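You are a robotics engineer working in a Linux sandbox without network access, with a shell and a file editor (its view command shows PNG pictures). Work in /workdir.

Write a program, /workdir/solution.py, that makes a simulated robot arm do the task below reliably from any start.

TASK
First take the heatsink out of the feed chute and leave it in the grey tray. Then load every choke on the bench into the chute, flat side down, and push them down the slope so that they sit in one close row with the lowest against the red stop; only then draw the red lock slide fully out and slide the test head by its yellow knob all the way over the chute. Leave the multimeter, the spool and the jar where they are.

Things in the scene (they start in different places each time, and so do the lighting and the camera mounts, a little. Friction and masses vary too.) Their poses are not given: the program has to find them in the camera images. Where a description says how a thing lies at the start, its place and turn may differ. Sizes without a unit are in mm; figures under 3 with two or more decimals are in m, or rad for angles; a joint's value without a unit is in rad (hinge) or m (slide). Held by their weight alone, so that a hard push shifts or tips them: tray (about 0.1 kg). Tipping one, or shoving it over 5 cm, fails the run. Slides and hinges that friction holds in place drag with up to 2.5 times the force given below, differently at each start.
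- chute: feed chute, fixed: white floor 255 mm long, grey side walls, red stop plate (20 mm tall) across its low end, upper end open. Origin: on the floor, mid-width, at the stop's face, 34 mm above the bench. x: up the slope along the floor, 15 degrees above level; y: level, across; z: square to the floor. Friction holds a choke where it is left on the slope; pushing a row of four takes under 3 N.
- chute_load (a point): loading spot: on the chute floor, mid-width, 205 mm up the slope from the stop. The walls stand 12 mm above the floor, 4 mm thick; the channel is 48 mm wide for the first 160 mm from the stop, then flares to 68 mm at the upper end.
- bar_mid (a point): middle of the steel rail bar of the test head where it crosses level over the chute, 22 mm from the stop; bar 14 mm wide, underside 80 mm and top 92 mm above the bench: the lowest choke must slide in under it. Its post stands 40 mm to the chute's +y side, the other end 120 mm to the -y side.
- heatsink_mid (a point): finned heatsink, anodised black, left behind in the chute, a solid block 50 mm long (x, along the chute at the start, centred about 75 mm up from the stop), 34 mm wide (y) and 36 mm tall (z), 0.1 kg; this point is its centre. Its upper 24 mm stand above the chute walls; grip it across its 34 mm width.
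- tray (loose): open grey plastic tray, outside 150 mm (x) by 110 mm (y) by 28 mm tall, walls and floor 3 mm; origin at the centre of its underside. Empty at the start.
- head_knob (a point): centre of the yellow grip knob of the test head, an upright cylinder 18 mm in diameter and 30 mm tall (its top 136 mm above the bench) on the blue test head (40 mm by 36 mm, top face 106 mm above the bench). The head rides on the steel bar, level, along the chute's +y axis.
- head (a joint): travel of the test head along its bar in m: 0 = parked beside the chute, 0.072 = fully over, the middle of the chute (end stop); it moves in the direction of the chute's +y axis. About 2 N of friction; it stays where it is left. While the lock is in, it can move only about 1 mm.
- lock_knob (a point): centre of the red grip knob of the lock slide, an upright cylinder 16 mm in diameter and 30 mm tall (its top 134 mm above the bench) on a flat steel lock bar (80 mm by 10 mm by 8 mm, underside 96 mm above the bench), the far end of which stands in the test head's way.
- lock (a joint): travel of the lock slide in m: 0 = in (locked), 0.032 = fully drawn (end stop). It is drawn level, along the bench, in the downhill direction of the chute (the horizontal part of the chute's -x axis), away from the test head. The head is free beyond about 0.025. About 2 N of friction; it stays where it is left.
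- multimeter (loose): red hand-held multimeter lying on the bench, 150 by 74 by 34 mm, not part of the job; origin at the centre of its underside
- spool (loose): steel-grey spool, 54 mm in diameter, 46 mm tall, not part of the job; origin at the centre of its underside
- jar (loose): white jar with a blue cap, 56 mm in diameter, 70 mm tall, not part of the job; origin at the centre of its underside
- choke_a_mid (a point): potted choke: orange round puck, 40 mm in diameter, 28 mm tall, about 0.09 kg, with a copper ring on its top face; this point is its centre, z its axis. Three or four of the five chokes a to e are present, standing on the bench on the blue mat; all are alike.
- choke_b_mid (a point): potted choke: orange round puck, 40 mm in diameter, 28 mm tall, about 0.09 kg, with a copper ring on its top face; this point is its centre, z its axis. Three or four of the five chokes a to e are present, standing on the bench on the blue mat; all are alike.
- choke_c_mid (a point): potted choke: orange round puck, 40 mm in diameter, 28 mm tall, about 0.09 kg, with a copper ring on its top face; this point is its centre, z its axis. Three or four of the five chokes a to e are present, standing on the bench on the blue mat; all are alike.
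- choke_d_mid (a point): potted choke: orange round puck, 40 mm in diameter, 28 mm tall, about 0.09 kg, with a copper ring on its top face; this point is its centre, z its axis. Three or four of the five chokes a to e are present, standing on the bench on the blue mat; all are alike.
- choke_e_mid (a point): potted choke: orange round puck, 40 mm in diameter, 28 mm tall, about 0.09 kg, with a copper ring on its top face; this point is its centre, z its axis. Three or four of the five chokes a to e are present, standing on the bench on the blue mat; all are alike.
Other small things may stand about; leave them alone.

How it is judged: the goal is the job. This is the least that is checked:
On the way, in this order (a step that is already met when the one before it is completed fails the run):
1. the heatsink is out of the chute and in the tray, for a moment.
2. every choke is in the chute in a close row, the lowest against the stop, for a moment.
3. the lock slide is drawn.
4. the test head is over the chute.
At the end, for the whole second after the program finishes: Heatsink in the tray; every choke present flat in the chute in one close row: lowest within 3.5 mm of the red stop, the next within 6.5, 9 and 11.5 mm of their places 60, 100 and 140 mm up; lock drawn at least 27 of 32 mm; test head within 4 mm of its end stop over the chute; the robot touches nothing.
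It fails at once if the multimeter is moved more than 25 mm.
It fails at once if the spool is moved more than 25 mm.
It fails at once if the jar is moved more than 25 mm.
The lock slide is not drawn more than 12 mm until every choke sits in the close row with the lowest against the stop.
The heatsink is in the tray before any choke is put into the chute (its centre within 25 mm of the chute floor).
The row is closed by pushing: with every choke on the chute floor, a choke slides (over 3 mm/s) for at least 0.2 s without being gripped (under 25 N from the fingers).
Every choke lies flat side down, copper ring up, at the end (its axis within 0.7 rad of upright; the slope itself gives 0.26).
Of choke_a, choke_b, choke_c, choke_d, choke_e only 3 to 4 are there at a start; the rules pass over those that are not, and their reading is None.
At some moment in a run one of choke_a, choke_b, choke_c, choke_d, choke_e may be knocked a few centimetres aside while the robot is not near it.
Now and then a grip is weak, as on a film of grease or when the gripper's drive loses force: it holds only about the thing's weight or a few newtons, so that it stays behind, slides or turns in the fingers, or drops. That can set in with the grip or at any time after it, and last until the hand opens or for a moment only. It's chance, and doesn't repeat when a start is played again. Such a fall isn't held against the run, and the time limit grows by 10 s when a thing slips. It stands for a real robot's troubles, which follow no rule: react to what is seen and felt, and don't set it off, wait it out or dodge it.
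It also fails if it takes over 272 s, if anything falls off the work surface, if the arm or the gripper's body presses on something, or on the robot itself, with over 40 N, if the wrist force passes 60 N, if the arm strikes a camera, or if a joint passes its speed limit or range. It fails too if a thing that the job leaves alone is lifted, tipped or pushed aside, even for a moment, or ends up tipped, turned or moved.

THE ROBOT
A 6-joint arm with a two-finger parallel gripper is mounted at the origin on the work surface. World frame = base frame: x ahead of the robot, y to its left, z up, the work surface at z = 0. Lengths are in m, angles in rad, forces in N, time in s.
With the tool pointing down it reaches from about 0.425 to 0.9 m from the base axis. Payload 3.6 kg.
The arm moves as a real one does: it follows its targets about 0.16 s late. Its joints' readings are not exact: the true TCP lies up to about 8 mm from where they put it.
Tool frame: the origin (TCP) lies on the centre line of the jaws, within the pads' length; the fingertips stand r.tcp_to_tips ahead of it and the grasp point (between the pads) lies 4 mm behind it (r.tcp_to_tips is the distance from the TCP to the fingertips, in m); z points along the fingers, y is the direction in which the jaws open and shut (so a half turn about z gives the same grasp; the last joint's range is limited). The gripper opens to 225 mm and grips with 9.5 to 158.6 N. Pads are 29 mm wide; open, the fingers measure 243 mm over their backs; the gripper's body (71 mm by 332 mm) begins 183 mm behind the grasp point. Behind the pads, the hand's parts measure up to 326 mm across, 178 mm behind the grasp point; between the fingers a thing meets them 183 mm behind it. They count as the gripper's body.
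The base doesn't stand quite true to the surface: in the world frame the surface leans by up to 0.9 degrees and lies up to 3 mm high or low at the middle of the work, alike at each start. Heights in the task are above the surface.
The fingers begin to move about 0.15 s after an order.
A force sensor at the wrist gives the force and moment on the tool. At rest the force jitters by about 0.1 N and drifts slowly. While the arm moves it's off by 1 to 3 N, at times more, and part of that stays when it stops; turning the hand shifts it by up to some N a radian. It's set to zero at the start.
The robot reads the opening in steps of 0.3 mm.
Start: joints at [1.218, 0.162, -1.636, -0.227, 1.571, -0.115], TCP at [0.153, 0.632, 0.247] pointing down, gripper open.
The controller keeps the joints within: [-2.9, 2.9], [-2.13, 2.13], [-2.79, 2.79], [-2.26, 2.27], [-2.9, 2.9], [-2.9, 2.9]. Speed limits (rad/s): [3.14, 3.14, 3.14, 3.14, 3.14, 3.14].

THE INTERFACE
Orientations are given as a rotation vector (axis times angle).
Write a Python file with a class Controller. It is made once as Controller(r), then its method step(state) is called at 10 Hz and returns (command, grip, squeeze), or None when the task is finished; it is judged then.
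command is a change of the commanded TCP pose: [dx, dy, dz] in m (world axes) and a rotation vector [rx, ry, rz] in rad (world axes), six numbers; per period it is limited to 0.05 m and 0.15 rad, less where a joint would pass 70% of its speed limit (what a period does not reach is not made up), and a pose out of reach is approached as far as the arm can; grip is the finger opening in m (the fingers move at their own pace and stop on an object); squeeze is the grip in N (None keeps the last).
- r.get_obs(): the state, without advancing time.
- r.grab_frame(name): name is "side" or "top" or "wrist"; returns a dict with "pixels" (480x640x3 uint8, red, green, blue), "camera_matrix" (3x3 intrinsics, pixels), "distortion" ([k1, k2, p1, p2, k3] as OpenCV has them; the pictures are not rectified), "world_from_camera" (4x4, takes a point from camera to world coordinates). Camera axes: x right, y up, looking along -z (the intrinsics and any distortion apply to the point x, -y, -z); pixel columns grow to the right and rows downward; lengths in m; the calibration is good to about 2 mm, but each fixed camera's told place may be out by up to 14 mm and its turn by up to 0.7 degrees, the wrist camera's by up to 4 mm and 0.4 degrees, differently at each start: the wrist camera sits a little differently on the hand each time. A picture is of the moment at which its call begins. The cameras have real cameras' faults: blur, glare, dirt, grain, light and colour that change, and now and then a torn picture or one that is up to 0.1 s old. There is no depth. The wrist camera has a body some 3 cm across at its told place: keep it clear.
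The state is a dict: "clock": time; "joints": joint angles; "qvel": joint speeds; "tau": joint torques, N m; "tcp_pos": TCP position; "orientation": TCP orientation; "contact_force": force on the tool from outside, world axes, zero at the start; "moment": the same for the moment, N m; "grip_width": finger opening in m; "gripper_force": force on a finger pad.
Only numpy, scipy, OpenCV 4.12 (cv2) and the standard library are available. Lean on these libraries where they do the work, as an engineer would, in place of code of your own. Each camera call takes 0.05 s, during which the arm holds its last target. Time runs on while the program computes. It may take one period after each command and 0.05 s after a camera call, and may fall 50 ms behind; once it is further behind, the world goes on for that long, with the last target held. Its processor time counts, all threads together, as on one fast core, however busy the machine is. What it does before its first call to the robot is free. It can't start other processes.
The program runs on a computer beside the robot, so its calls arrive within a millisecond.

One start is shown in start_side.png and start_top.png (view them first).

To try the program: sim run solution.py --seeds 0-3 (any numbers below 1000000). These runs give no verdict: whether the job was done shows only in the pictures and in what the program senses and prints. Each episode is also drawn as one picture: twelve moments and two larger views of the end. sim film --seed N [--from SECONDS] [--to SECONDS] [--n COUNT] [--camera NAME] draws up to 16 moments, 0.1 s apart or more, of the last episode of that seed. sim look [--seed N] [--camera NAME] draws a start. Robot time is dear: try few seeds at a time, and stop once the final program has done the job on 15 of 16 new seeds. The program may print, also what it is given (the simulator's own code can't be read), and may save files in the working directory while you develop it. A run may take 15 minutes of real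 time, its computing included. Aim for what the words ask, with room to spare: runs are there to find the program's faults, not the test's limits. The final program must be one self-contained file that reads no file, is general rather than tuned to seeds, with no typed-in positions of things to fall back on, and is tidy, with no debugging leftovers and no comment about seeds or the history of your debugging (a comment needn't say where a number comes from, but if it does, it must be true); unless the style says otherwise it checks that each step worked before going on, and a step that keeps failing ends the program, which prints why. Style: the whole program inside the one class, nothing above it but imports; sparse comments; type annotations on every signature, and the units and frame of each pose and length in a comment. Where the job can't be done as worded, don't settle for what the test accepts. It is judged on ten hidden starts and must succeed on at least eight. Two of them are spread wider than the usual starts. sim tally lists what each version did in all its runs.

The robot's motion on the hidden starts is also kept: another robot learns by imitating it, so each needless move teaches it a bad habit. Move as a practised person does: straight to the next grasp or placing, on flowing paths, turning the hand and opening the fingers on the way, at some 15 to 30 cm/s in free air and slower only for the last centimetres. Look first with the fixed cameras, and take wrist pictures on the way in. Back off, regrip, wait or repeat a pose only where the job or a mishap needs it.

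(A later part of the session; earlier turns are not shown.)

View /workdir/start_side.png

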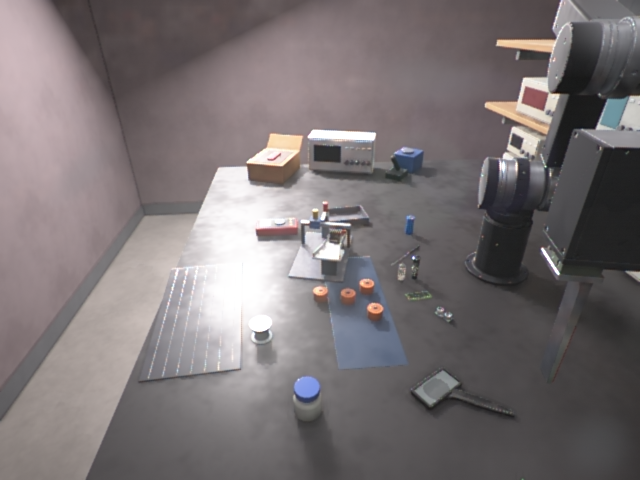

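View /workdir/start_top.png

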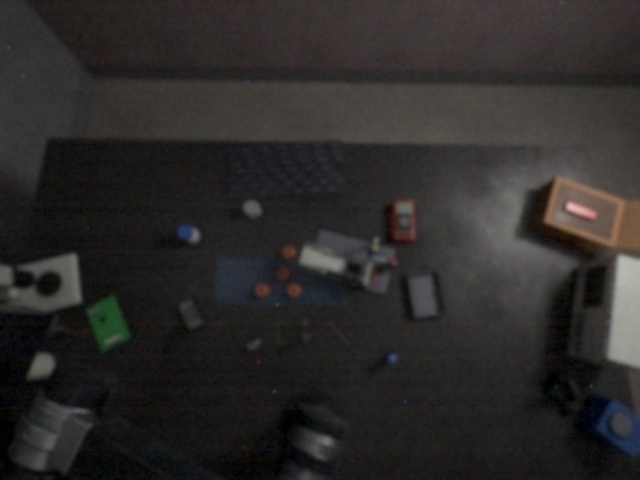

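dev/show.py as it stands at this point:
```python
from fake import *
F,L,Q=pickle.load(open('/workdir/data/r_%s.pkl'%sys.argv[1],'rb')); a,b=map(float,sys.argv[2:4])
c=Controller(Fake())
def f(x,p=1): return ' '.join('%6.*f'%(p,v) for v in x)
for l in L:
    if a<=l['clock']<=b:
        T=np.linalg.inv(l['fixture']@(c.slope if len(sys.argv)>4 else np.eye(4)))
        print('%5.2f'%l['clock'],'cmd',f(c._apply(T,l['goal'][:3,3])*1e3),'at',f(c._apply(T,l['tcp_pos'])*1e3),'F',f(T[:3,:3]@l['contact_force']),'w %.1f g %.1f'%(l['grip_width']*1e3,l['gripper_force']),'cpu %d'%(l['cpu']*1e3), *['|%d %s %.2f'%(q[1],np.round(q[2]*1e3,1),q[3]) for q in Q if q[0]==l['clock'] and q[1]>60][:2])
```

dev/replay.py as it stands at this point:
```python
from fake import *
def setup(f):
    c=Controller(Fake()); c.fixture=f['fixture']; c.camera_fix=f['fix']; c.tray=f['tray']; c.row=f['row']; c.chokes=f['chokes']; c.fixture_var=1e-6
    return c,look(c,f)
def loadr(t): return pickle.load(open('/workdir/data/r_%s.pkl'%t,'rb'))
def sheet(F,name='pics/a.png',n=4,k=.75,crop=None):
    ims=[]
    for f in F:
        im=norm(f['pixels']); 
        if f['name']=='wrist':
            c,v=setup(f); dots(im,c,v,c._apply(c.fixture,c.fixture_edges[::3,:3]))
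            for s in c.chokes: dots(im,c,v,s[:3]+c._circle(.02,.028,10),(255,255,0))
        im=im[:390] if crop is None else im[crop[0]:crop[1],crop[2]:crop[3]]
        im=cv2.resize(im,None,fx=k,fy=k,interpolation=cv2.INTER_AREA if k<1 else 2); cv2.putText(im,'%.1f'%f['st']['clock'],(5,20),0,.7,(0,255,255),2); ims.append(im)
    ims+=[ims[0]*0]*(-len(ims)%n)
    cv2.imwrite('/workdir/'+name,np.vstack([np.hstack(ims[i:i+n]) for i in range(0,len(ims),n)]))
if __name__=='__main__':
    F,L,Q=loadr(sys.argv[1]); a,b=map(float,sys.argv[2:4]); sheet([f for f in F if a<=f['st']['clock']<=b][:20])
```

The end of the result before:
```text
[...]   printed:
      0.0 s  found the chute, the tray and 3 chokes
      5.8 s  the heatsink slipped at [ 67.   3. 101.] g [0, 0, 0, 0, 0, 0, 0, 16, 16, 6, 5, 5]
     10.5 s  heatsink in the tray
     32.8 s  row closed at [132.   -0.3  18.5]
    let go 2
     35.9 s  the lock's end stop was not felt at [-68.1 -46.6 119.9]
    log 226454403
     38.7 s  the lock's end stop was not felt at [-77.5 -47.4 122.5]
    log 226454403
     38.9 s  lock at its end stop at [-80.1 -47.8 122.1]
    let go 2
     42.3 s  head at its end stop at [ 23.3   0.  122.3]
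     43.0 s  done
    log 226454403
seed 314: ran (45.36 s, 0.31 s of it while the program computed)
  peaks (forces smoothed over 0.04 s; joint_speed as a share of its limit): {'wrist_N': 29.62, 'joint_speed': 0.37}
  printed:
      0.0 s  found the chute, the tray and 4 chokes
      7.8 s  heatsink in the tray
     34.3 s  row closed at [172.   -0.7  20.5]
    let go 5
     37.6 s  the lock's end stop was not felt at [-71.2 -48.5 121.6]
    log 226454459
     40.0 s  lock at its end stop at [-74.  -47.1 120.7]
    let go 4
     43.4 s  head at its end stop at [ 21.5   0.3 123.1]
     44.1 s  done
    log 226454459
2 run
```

```bash
cd /workdir/dev; python3 show.py 226454403 35 39.1 | cut -c1-105; python3 - <<'EOF'
from replay import *
F=[f for f in loadr('226454403')[0] if f['st']['clock']>35]; sheet(F[:8],k=1.5,crop=(130,390,170,480))
EOF
```

View /workdir/pics/a.png

```text
35.06 cmd  -50.6  -47.4  121.0 at  -41.9  -48.3  122.4 F    5.5  -10.4   -2.8 w 15.7 g 12.0 cpu 0
35.16 cmd  -58.6  -47.5  121.0 at  -43.4  -48.2  122.2 F    6.0  -12.7    6.6 w 15.7 g 12.0 cpu 0
35.26 cmd  -65.4  -47.7  121.0 at  -47.6  -48.2  122.1 F    6.5  -15.6   17.6 w 15.7 g 12.0 cpu 0
35.36 cmd  -67.4  -47.7  121.0 at  -54.1  -48.2  122.1 F    5.0  -12.9   17.7 w 15.7 g 12.0 cpu 0
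35.46 cmd  -68.8  -47.8  121.0 at  -60.6  -47.3  120.9 F    0.3   -1.4    0.0 w 18.3 g 1.0 cpu 0
35.56 cmd  -68.8  -47.8  121.0 at  -64.5  -46.2  119.4 F    0.3   -0.9   -0.3 w 20.6 g 0.5 cpu 0
35.66 cmd  -68.8  -47.8  121.0 at  -66.5  -46.7  119.7 F    3.3  -23.8  -18.0 w 18.3 g 12.1 cpu 0
35.76 cmd  -68.8  -47.8  121.0 at  -67.4  -47.5  120.3 F    0.0   -0.9    0.8 w 19.2 g 0.0 cpu 0
35.86 cmd  -68.8  -47.8  121.0 at  -68.1  -46.6  119.9 F    0.3    0.1    0.4 w 30.9 g 0.0 cpu 27
35.96 cmd  -68.8  -47.8  121.0 at  -68.3  -46.9  120.3 F   -0.1   -0.0    0.1 w 37.2 g 0.0 cpu 0
36.06 cmd  -68.9  -47.6  121.0 at  -68.6  -47.2  120.8 F    0.1   -0.2    0.1 w 38.0 g 0.0 cpu 19 |293 [ 
36.21 cmd  -64.7  -47.8  121.0 at  -68.7  -47.4  121.1 F    0.1   -0.0   -0.2 w 38.0 g 0.0 cpu 10 |293 [ 
36.36 cmd  -61.5  -48.0  121.0 at  -68.8  -47.4  121.2 F   -0.1   -0.1   -0.1 w 38.0 g 0.0 cpu 0
36.46 cmd  -61.5  -48.0  121.0 at  -68.2  -47.6  121.2 F   -0.5    0.0   -0.3 w 38.0 g 0.0 cpu 0
36.56 cmd  -61.5  -48.0  121.0 at  -65.6  -48.3  121.2 F    0.3   -0.0   -0.1 w 38.0 g 0.0 cpu 0
36.66 cmd  -61.5  -48.0  121.0 at  -63.8  -48.8  121.2 F    0.3   -0.3   -0.0 w 38.0 g 0.0 cpu 0
36.76 cmd  -61.5  -48.0  121.0 at  -62.9  -48.9  121.2 F    0.1   -0.0   -0.4 w 35.2 g 0.0 cpu 13 |293 [-
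36.91 cmd  -61.5  -48.0  121.0 at  -62.3  -49.2  121.7 F    1.7    8.7    5.1 w 16.9 g 6.7 cpu 0
37.01 cmd  -64.3  -48.0  121.0 at  -62.3  -48.5  121.7 F    1.1   10.0    0.3 w 15.7 g 12.0 cpu 1
37.11 cmd  -69.5  -48.0  121.0 at  -62.3  -48.5  121.7 F    1.2   10.0    0.3 w 15.7 g 12.0 cpu 0
37.21 cmd  -71.4  -48.0  121.0 at  -62.3  -48.5  121.7 F    3.6    9.8    0.4 w 15.7 g 12.0 cpu 0
37.31 cmd  -72.8  -48.0  121.0 at  -64.1  -48.2  121.7 F    4.3   -6.7   -2.3 w 15.7 g 12.0 cpu 0
37.41 cmd  -74.2  -48.0  121.0 at  -65.3  -48.0  121.7 F    4.9  -14.1   -3.0 w 15.7 g 12.0 cpu 0
37.51 cmd  -75.6  -48.0  121.0 at  -66.3  -47.9  121.8 F    5.2  -18.2   -4.6 w 15.7 g 12.0 cpu 0
37.61 cmd  -77.0  -48.0  121.0 at  -67.5  -47.8  122.0 F    5.2  -21.0  -12.7 w 15.7 g 12.0 cpu 0
37.71 cmd  -78.4  -48.0  121.0 at  -68.5  -47.8  122.1 F    5.3  -22.6  -16.4 w 15.7 g 11.9 cpu 0
37.81 cmd  -79.8  -48.0  121.0 at  -69.9  -47.8  122.4 F    5.0  -21.7  -16.0 w 15.7 g 12.0 cpu 0
37.91 cmd  -81.1  -48.0  121.0 at  -71.4  -47.9  122.4 F    4.9  -20.1  -14.5 w 15.7 g 11.9 cpu 0
38.01 cmd  -81.8  -48.0  121.0 at  -72.8  -47.9  122.4 F    4.9  -19.3  -14.2 w 15.7 g 11.9 cpu 0
38.11 cmd  -81.9  -48.0  121.0 at  -74.1  -47.9  122.4 F    4.5  -18.0  -13.8 w 15.7 g 11.9 cpu 0
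38.21 cmd  -81.9  -48.0  121.0 at  -75.0  -47.9  122.4 F    4.4  -17.3  -13.2 w 15.7 g 11.9 cpu 0
38.31 cmd  -81.9  -48.0  121.0 at  -75.1  -48.0  122.4 F    7.9  -16.0  -11.4 w 15.7 g 12.0 cpu 0
38.41 cmd  -81.9  -48.0  121.0 at  -75.1  -48.0  122.4 F    8.3  -15.7  -11.3 w 15.7 g 12.0 cpu 0
38.51 cmd  -81.9  -48.0  121.0 at  -75.1  -48.0  122.4 F    8.4  -15.9  -11.1 w 15.7 g 12.0 cpu 0
38.61 cmd  -81.9  -48.0  121.0 at  -75.9  -47.6  122.3 F    0.6    0.2   -0.8 w 18.6 g 0.0 cpu 0
38.71 cmd  -81.9  -48.0  121.0 at  -77.5  -47.4  122.5 F    0.8   -0.3    0.3 w 30.3 g 0.0 cpu 30
38.81 cmd  -81.9  -48.0  121.0 at  -79.1  -47.8  122.5 F    0.1   -0.2    0.3 w 36.9 g 0.0 cpu 0
38.91 cmd  -81.8  -48.0  123.7 at  -80.1  -47.8  122.1 F   -0.0   -0.3   -0.0 w 37.8 g 0.0 cpu 25 |293 [ 
39.06 cmd  -81.8  -48.0  129.4 at  -81.0  -47.7  121.8 F   -0.1   -0.0    0.2 w 38.0 g 0.0 cpu 0
```

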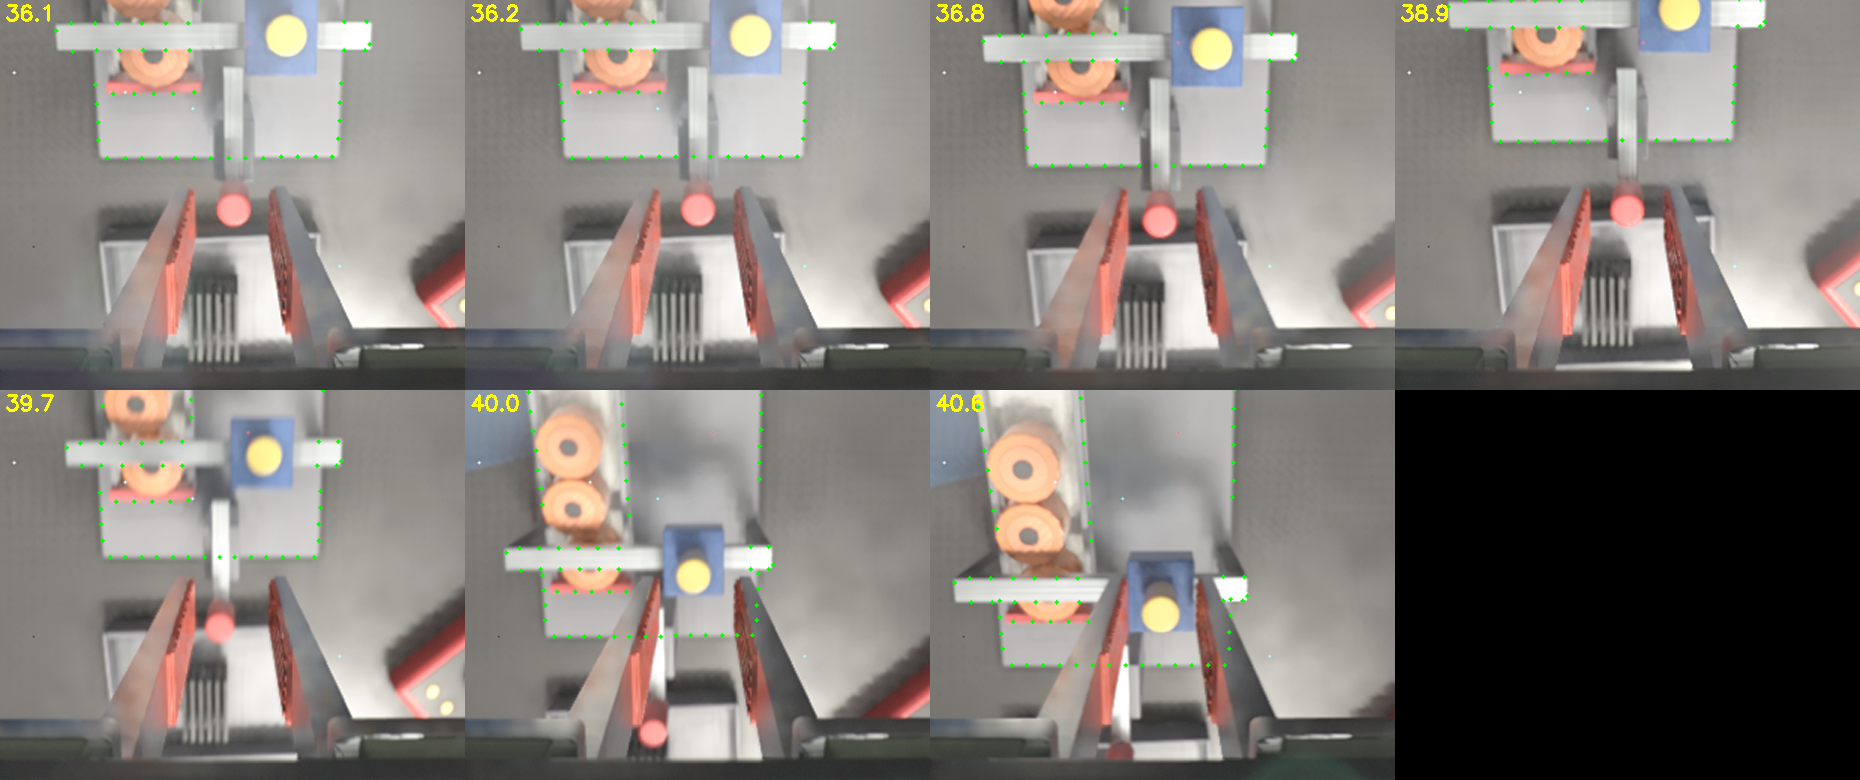

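```bash
cd /workdir; cp solution.py dev/v4.py; sim run solution.py --seeds 400-407 | grep -v "of . in the chute"
```

```text
seed 400: ran (38.37 s, 0.32 s of it while the program computed)
  peaks (forces smoothed over 0.04 s; joint_speed as a share of its limit): {'wrist_N': 26.32, 'joint_speed': 0.38}
  printed:
      0.0 s  found the chute, the tray and 3 chokes
      8.0 s  heatsink in the tray
     29.3 s  row closed
     32.7 s  lock at its end stop
     36.4 s  head at its end stop
     37.1 s  done
seed 401: ran (43.47 s, 0.27 s of it while the program computed)
  peaks (forces smoothed over 0.04 s; joint_speed as a share of its limit): {'wrist_N': 25.48, 'joint_speed': 0.44}
  printed:
      0.0 s  found the chute, the tray and 4 chokes
      8.2 s  heatsink in the tray
     34.0 s  row closed
     37.9 s  lock at its end stop
     41.5 s  head at its end stop
     42.2 s  done
seed 402: ran (39.77 s, 0.32 s of it while the program computed)
  peaks (forces smoothed over 0.04 s; joint_speed as a share of its limit): {'wrist_N': 24.49, 'joint_speed': 0.36}
  printed:
      0.0 s  found the chute, the tray and 3 chokes
      8.1 s  heatsink in the tray
     30.7 s  row closed
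     34.2 s  lock at its end stop
     37.8 s  head at its end stop
     38.5 s  done
seed 403: ran (37.64 s, 0.29 s of it while the program computed)
  peaks (forces smoothed over 0.04 s; joint_speed as a share of its limit): {'wrist_N': 23.71, 'joint_speed': 0.33}
  printed:
      0.0 s  found the chute, the tray and 3 chokes
      8.3 s  heatsink in the tray
     28.5 s  row closed
     32.1 s  lock at its end stop
     35.6 s  head at its end stop
     36.3 s  done
seed 404: ran (36.26 s, 0.26 s of it while the program computed)
  peaks (forces smoothed over 0.04 s; joint_speed as a share of its limit): {'wrist_N': 23.54, 'joint_speed': 0.34}
  printed:
      0.0 s  found the chute, the tray and 3 chokes
      7.9 s  heatsink in the tray
     27.4 s  row closed
     30.7 s  lock at its end stop
     34.3 s  head at its end stop
     35.0 s  done
seed 405: ran (44.57 s, 0.27 s of it while the program computed)
  peaks (forces smoothed over 0.04 s; joint_speed as a share of its limit): {'wrist_N': 24.54, 'joint_speed': 0.38}
  printed:
      0.0 s  found the chute, the tray and 4 chokes
      8.0 s  heatsink in the tray
     35.4 s  row closed
     39.0 s  lock at its end stop
     42.6 s  head at its end stop
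     43.3 s  done
seed 406: ran (79.91 s, 1.56 s of it while the program computed)
  peaks (forces smoothed over 0.04 s; joint_speed as a share of its limit): {'wrist_N': 25.38, 'joint_speed': 0.5}
  printed:
      0.0 s  found the chute, the tray and 4 chokes
      8.4 s  heatsink in the tray
     26.0 s  a choke touched down early
     28.1 s  a choke lies tipped by 37 degrees
     43.1 s  a choke lies tipped by 80 degrees
     70.6 s  row closed
     74.3 s  lock at its end stop
     77.9 s  head at its end stop
     78.6 s  done
seed 407: ran (41.38 s, 0.28 s of it while the program computed)
  peaks (forces smoothed over 0.04 s; joint_speed as a share of its limit): {'wrist_N': 24.72, 'joint_speed': 0.38}
  printed:
      0.0 s  found the chute, the tray and 4 chokes
      8.1 s  heatsink in the tray
     32.3 s  row closed
     35.8 s  lock at its end stop
     39.4 s  head at its end stop
     40.1 s  done
seed 400 drawn, picture: /workdir/pics/film_99_400.png
seed 401 drawn, picture: /workdir/pics/film_99_401.png
seed 402 drawn, picture: /workdir/pics/film_99_402.png
seed 403 drawn, picture: /workdir/pics/film_99_403.png
seed 404 drawn, picture: /workdir/pics/film_99_404.png
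seed 405 drawn, picture: /workdir/pics/film_99_405.png
seed 406 drawn, picture: /workdir/pics/film_99_406.png
seed 407 drawn, picture: /workdir/pics/film_99_407.png
8 run
```

```bash
cd /workdir; sim film --seed 406 --from 22.5 --to 27 --n 16 --camera wrist; sim run solution.py --seeds 408-415 | grep -v "of . in the chute"
```

```text
picture: /workdir/pics/part_4_406.png
seed 408: ran (40.47 s, 0.32 s of it while the program computed)
  peaks (forces smoothed over 0.04 s; joint_speed as a share of its limit): {'wrist_N': 25.23, 'joint_speed': 0.34}
  printed:
      0.0 s  found the chute, the tray and 3 chokes
      8.3 s  heatsink in the tray
     31.3 s  row closed
     34.9 s  lock at its end stop
     38.5 s  head at its end stop
     39.2 s  done
seed 409: ran (39.32 s, 0.32 s of it while the program computed)
  peaks (forces smoothed over 0.04 s; joint_speed as a share of its limit): {'wrist_N': 25.14, 'joint_speed': 0.39}
  printed:
      0.0 s  found the chute, the tray and 4 chokes
      8.0 s  heatsink in the tray
     30.1 s  row closed
     33.8 s  lock at its end stop
     37.3 s  head at its end stop
     38.0 s  done
seed 410: ran (42.74 s, 0.29 s of it while the program computed)
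  peaks (forces smoothed over 0.04 s; joint_speed as a share of its limit): {'wrist_N': 24.84, 'joint_speed': 0.36}
  printed:
      0.0 s  found the chute, the tray and 4 chokes
      8.1 s  heatsink in the tray
     33.3 s  row closed
     37.1 s  lock at its end stop
     40.7 s  head at its end stop
     41.4 s  done
seed 411: ran (43.97 s, 0.27 s of it while the program computed)
  peaks (forces smoothed over 0.04 s; joint_speed as a share of its limit): {'wrist_N': 24.69, 'joint_speed': 0.47}
  printed:
      0.0 s  found the chute, the tray and 3 chokes
      7.9 s  heatsink in the tray
     34.9 s  row closed
     38.4 s  lock at its end stop
     42.0 s  head at its end stop
     42.7 s  done
seed 412: ran (37.68 s, 0.28 s of it while the program computed)
  peaks (forces smoothed over 0.04 s; joint_speed as a share of its limit): {'wrist_N': 21.34, 'joint_speed': 0.47}
  printed:
      0.0 s  found the chute, the tray and 3 chokes
      8.2 s  heatsink in the tray
     28.6 s  row closed
     32.1 s  lock at its end stop
     35.7 s  head at its end stop
     36.4 s  done
seed 413: ran (42.18 s, 0.38 s of it while the program computed)
  peaks (forces smoothed over 0.04 s; joint_speed as a share of its limit): {'wrist_N': 22.99, 'joint_speed': 0.45}
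  printed:
      0.0 s  found the chute, the tray and 3 chokes
      8.5 s  heatsink in the tray
     17.1 s  a choke slipped
     33.3 s  row closed
     36.6 s  lock at its end stop
     40.2 s  head at its end stop
     40.9 s  done
seed 414: ran (45.38 s, 0.28 s of it while the program computed)
  peaks (forces smoothed over 0.04 s; joint_speed as a share of its limit): {'wrist_N': 23.37, 'joint_speed': 0.35}
  printed:
      0.0 s  found the chute, the tray and 4 chokes
      8.4 s  heatsink in the tray
     36.3 s  row closed
     39.8 s  lock at its end stop
     43.4 s  head at its end stop
     44.1 s  done
seed 415: ran (53.48 s, 1.32 s of it while the program computed)
  peaks (forces smoothed over 0.04 s; joint_speed as a share of its limit): {'wrist_N': 20.9, 'joint_speed': 0.37}
  printed:
      0.0 s  found the chute, the tray and 4 chokes
      8.2 s  heatsink in the tray
     11.5 s  a choke slipped
     34.5 s  the way to a choke is blocked, or it is gone
     44.2 s  row closed
     47.9 s  lock at its end stop
     51.5 s  head at its end stop
     52.2 s  done
seed 408 drawn, picture: /workdir/pics/film_107_408.png
seed 409 drawn, picture: /workdir/pics/film_107_409.png
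seed 410 drawn, picture: /workdir/pics/film_107_410.png
seed 411 drawn, picture: /workdir/pics/film_107_411.png
seed 412 drawn, picture: /workdir/pics/film_107_412.png
seed 413 drawn, picture: /workdir/pics/film_107_413.png
seed 414 drawn, picture: /workdir/pics/film_107_414.png
seed 415 drawn, picture: /workdir/pics/film_107_415.png
8 run
```

```bash
cd /workdir; python3 - <<'EOF'
import cv2,glob,numpy as np
for name,R in (('a',range(400,408)),('b',range(408,416))):
    A=[]
    for s in R:
        im=cv2.imread(glob.glob('pics/film_*_%d.png'%s)[-1]); w=im[675:1040,130:470]; t=cv2.resize(im[790:1033,730:1130],(600,365),interpolation=2); x=np.hstack([w,t]); cv2.putText(x,str(s),(5,25),0,.8,(0,255,255),2); A.append(x)
    cv2.imwrite('pics/%s.png'%name,np.vstack([np.hstack(A[i:i+2]) for i in range(0,8,2)]))
EOF
sim film --seed 415 --from 29 --to 40 --n 16 --camera wrist; sim tally | tail -4
```

View /workdir/pics/a.png

View /workdir/pics/b.png

View /workdir/pics/part_4_406.png

View /workdir/pics/part_5_415.png

```text
picture: /workdir/pics/part_5_415.png
version 19, dev/logged.py: 1 runs, on seeds 305; peak wrist force 73 N, highest fall 0 mm, largest shift of a thing to be left alone 0 mm
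version 20, dev/logged.py: 6 runs, on seeds 305,308-312; peak wrist force 26 N, highest fall 0 mm, largest shift of a thing to be left alone 0 mm
version 21, dev/weak.py: 2 runs, on seeds 313-314; peak wrist force 30 N, highest fall 0 mm, largest shift of a thing to be left alone 0 mm
version 22, solution.py as it stands: 16 runs, on seeds 400-415; peak wrist force 26 N, highest fall 1 mm, largest shift of a thing to be left alone 0 mm
```

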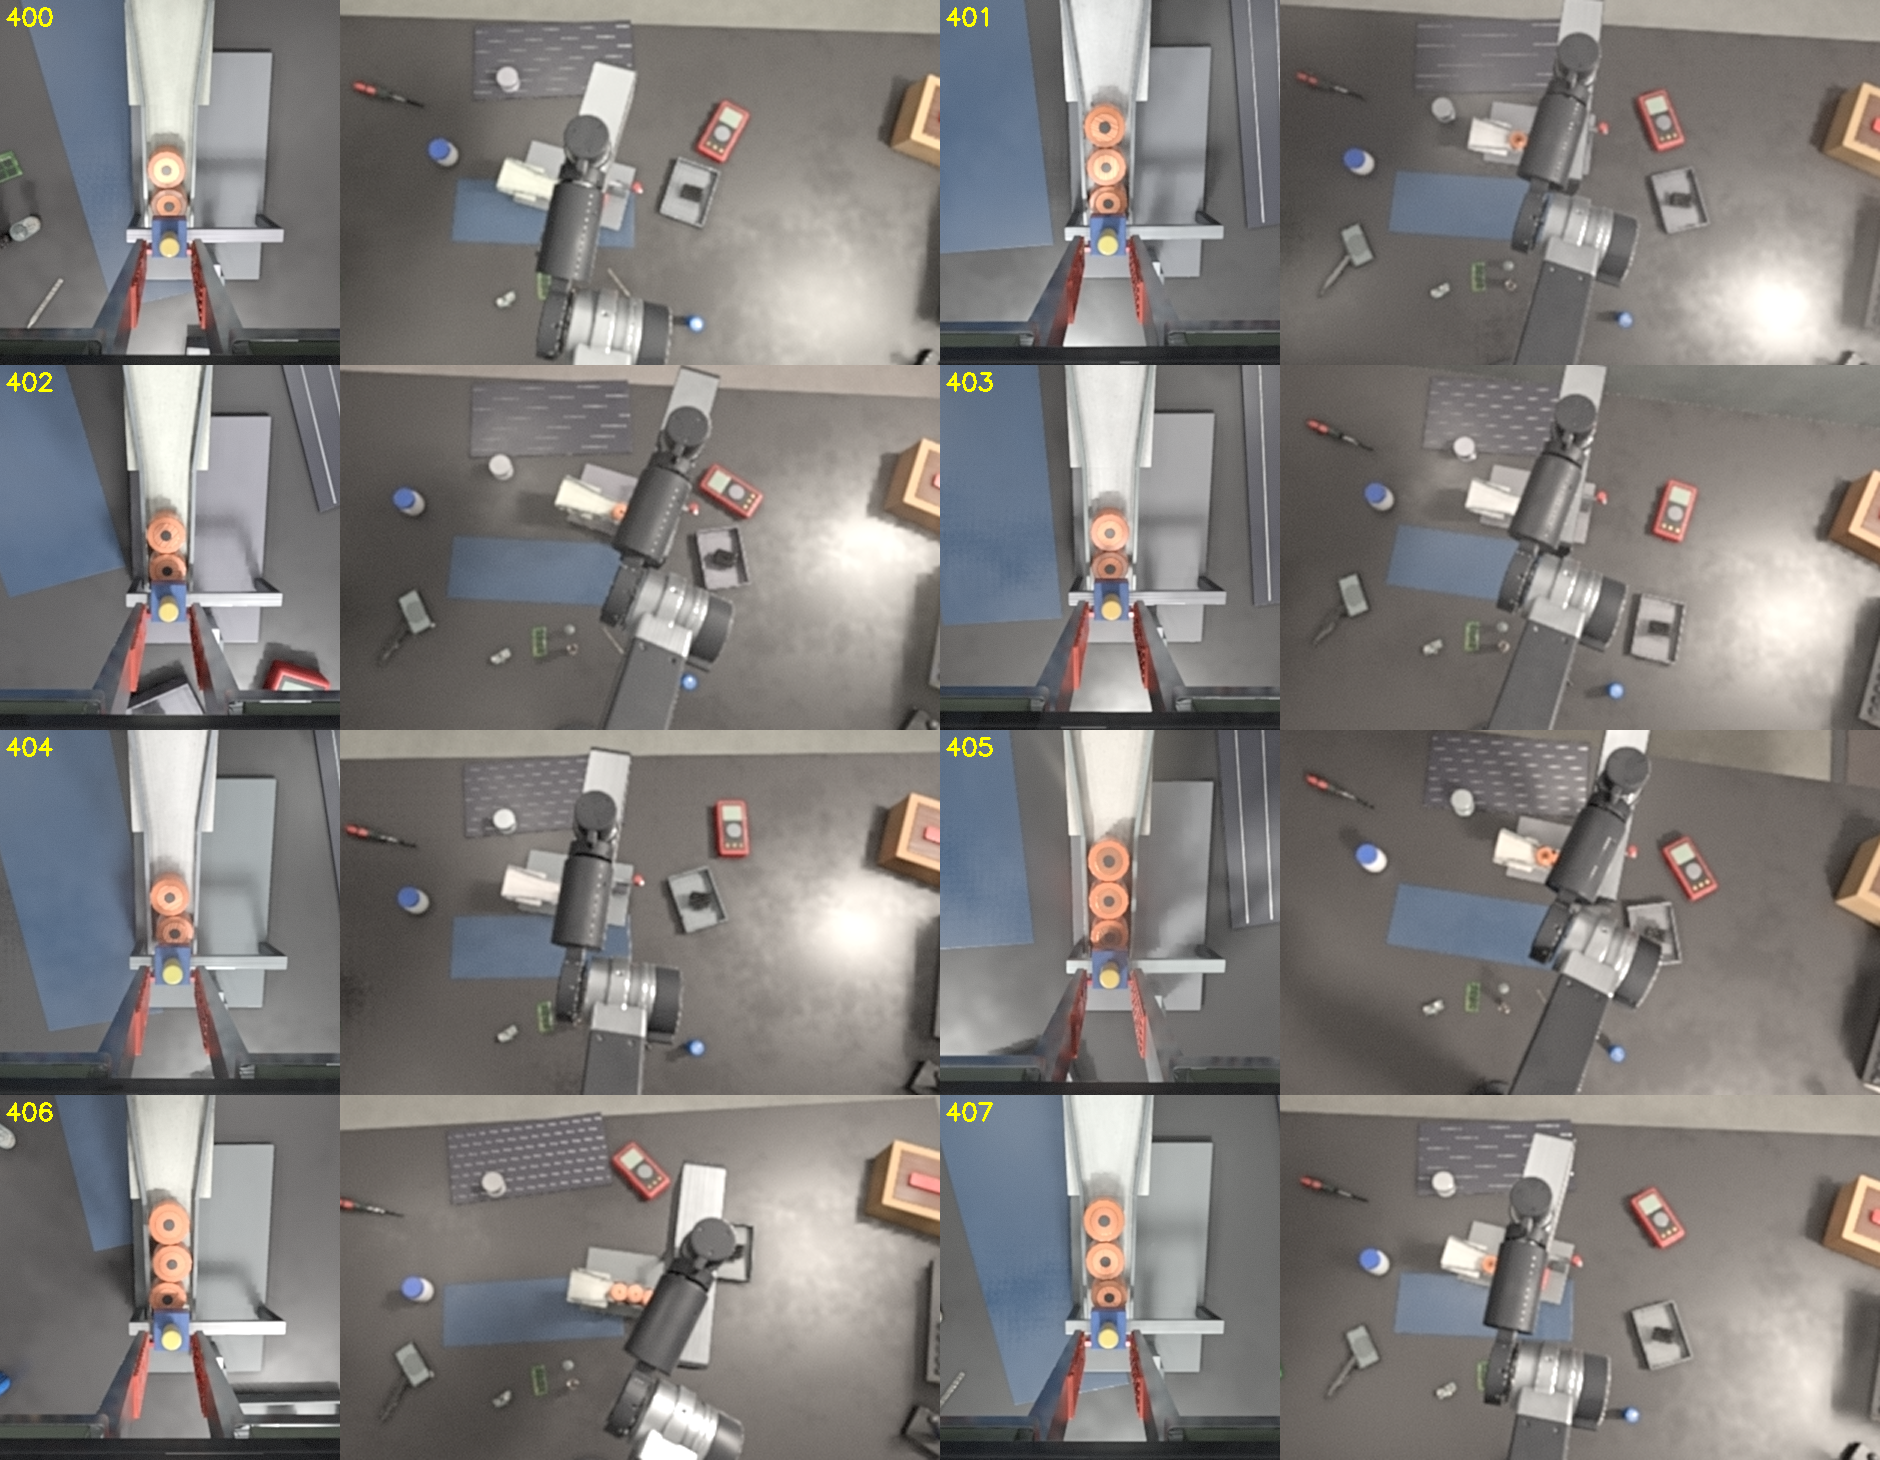

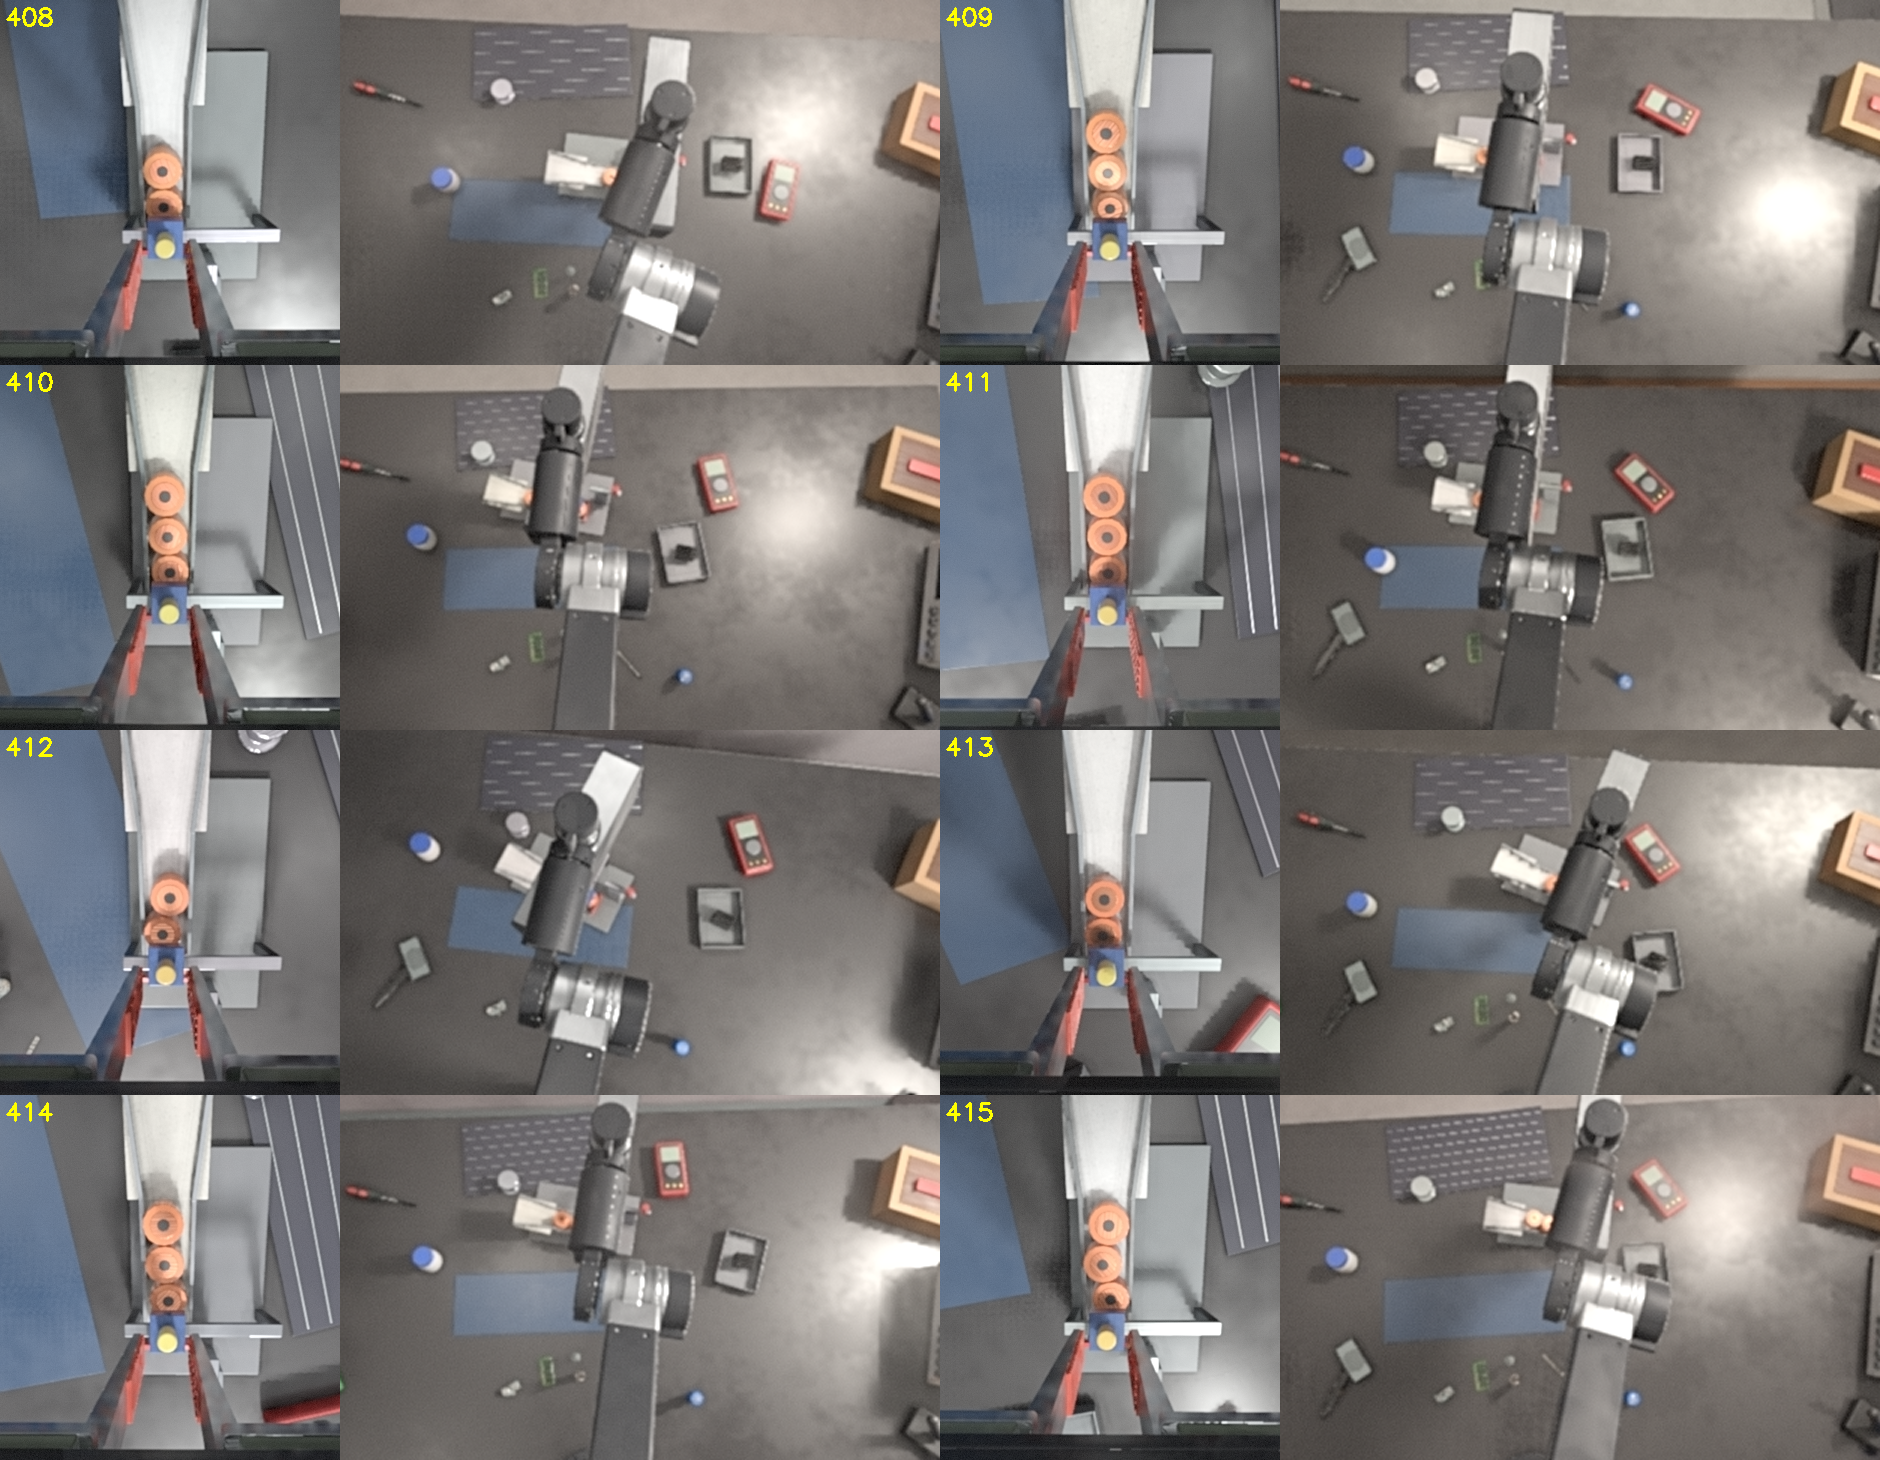

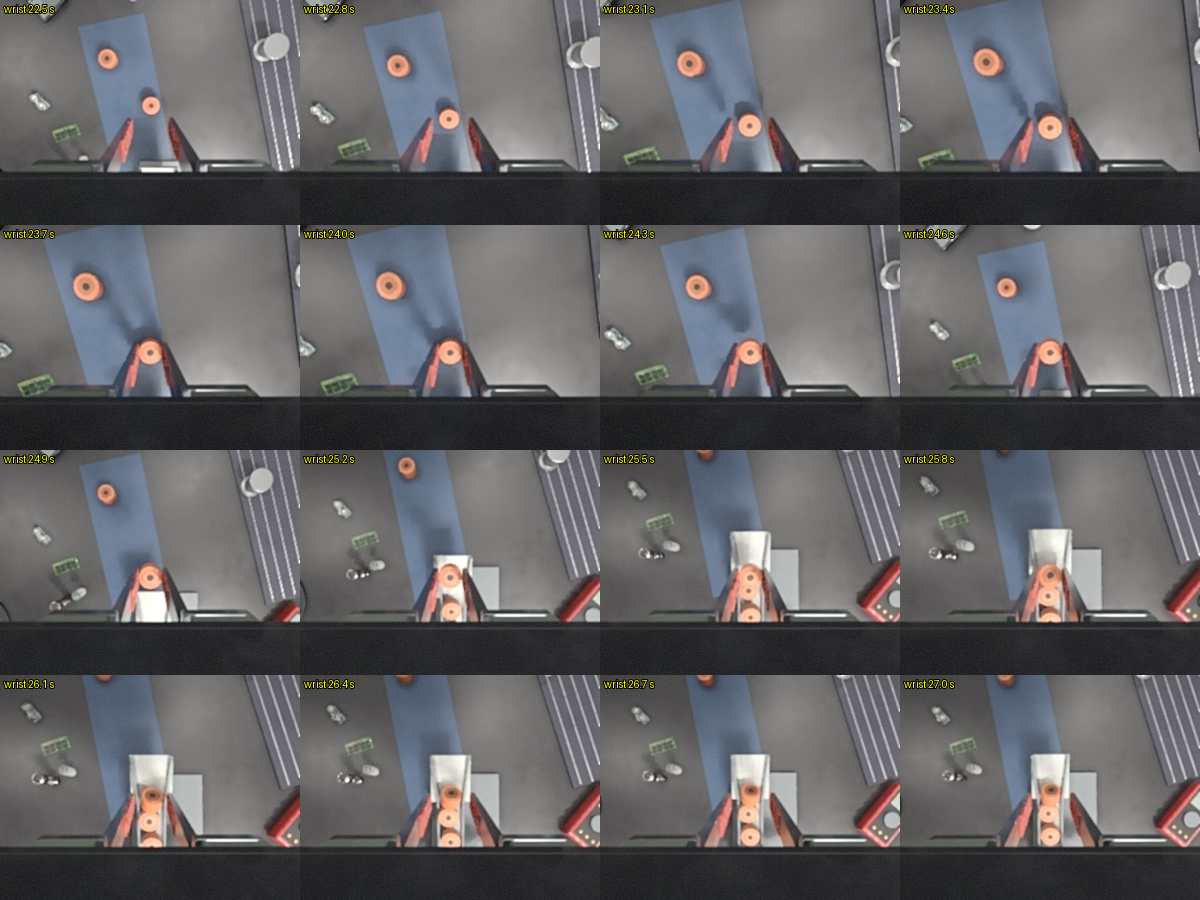

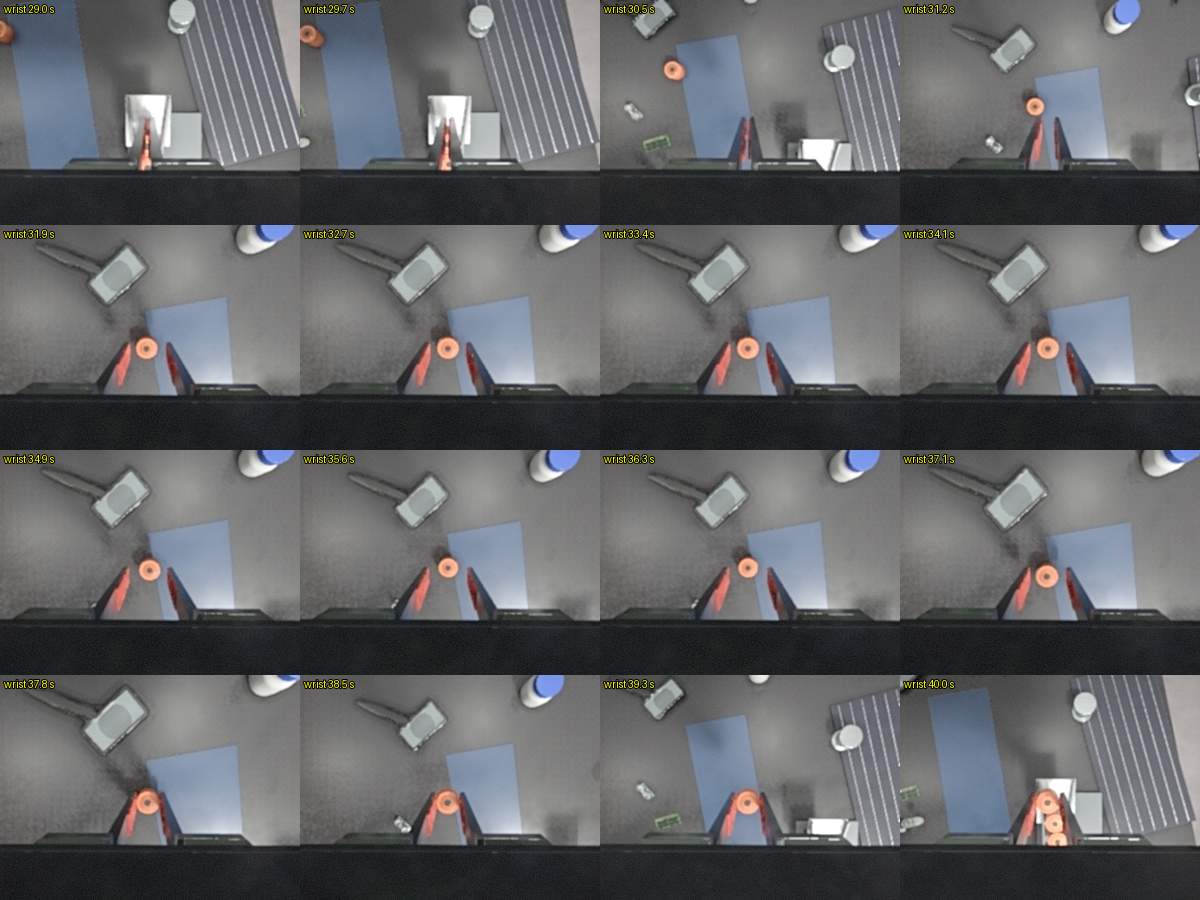

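```bash
cd /workdir; cmp solution.py dev/v4.py; grep -n -i "seed\|debug\|open(\"\|pickle\|todo" solution.py; grep -n "#" solution.py | cut -c1-130; wc -l solution.py; sim tally | tail -14 | cut -c1-150
```

```text
26:    PITCH, LAST_SLOT = 0.048, 0.226         # chute x: spacing and highest place of loaded chokes
27:    TIP_HEIGHT = 0.0148                     # choke z of the fingertips: clears the chute's walls
28:    PAD = 0.0145                            # tool x: half the pads' width
29:    LOCK = (-0.0410, -0.0480, 0.134)        # fixture frame: top of the red knob, lock in
30:    HEAD = (0.0212, -0.0720, 0.136)         # fixture frame: top of the yellow knob, head parked
32:    LEAN = (-0.004, 0.012, 0.0)             # rotation vector of the bench as the wrist camera sees it
33:    BENCH_GRADE = (-0.006, -0.0135)         # its dz/dx and dz/dy by touch, in the arm's readings
34:    RANGE_GAIN = 1.0103                     # camera-to-TCP distance: by touch over by the pads' image
35:    ARM = (0.28, 0.075, 0.429, 0.345, 0.241, 0.38)  # shoulder height, side offset, four link lengths
36:    SPARE_TURNS = np.array((0, -0.3, 0.3, -0.6, 0.6, -0.9, 0.9))  # to keep the wrist off its limit
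44:        self.slope = self._pose((0, 0, 0.034), (0, -self.SLOPE, 0))  # chute in the fixture frame
45:        self.down = self._pose((0, 0, 0), (np.pi, 0, 0))  # tool pointing down in a z-up frame
51:        self.camera_fix = np.eye(4)         # true wrist camera in the frame of the told one
53:        self.fixture_var = np.inf           # m^2; infinite until the wrist camera has seen it
54:        self.levelled = False               # its height and lean are settled
56:        self.clutter = np.zeros((0, 2))     # xy of whatever else stands on the bench
57:        self.chokes: list[np.ndarray] = []  # undersides of the chokes on the bench
58:        self.row: list[float] = []          # chute x of the chokes in the chute
59:        self.askew: list[np.ndarray] = []   # poses of chokes that are tipped, perched or upside down
60:        self.total = 3                      # chokes known to be present
61:        self.dropped = False                # a choke has left the fingers unbidden
63:        self.home = self.sent = self.goal = np.eye(4)  # TCP pose: first, last commanded, wanted
65:        self.no_force = np.zeros(3)         # the force reading when nothing touches the hand
82:    # ---- The job ----
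98:        lost, tried = None, []              # where it left the fingers; where it was not to be had
130:        aim = SimpleNamespace(x=0.075)      # chute x of its centre
361:            # What a joint limit cut off is not made up by the arm, so count on from where it is.
433:    # ---- Grasps and routes ----
471:        floor, lowest = self.fixture, 0.011     # what it lies on; least fingertip height above that
591:            # The lagging arm cuts the corners further than the path does.
616:    # ---- Motion ----
726:    # ---- Finding things ----
771:        # Picture, height, contrast that counts in full, and fixture xy inside and outside the part:
772:        # floor, heatsink, the base plate's side and end, test head, stop, red knob, yellow knob.
840:            # The top camera's error is much the same for everything it showed.
1028:        rests = [(bench, 0.038, 25), (bench, 0.052, 18)]   # floor, top's height, half its length in mm
1114:    # ---- Pictures ----
1191:    # ---- Edge models: rows of point, tangent, colour weights, signed flag, drop ----
1228:        sloped = [  # chute frame, mm
1237:        level = [  # fixture frame, mm
1315:    # ---- Poses ----
1348 solution.py
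versions 1-10: 43 runs
version 11, dev/logged.py: 3 runs, on seeds 6,13,29; peak wrist force 29 N, highest fall 0 mm, largest shift of a thing to be left alone 0 mm
version 12, dev/drop.py: 6 runs, on seeds 30-35; peak wrist force 62 N, highest fall 119 mm, largest shift of a thing to be left alone 0 mm
version 13, dev/drop.py: 6 runs, on seeds 36-41; peak wrist force 67 N, highest fall 114 mm, largest shift of a thing to be left alone 1 mm
version 14, dev/logged.py: 1 runs, on seeds 37; peak wrist force 67 N, highest fall 0 mm, largest shift of a thing to be left alone 0 mm
version 15, dev/drop2.py: 6 runs, on seeds 36-41; peak wrist force 36 N, highest fall 89 mm, largest shift of a thing to be left alone 0 mm
version 16, dev/logged.py: 8 runs, on seeds 200-207; peak wrist force 27 N, highest fall 1 mm, largest shift of a thing to be left alone 0 mm
version 17, solution.py: 8 runs, on seeds 300-307; peak wrist force 72 N, highest fall 0 mm, largest shift of a thing to be left alone 0 mm
version 18, dev/logged.py: 1 runs, on seeds 305; peak wrist force 74 N, highest fall 0 mm, largest shift of a thing to be left alone 0 mm
version 19, dev/logged.py: 1 runs, on seeds 305; peak wrist force 73 N, highest fall 0 mm, largest shift of a thing to be left alone 0 mm
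version 20, dev/logged.py: 6 runs, on seeds 305,308-312; peak wrist force 26 N, highest fall 0 mm, largest shift of a thing to be left alone 0 mm
version 21, dev/weak.py: 2 runs, on seeds 313-314; peak wrist force 30 N, highest fall 0 mm, largest shift of a thing to be left alone 0 mm
version 22, solution.py as it stands: 16 runs, on seeds 400-415; peak wrist force 26 N, highest fall 1 mm, largest shift of a thing to be left alone 0
```

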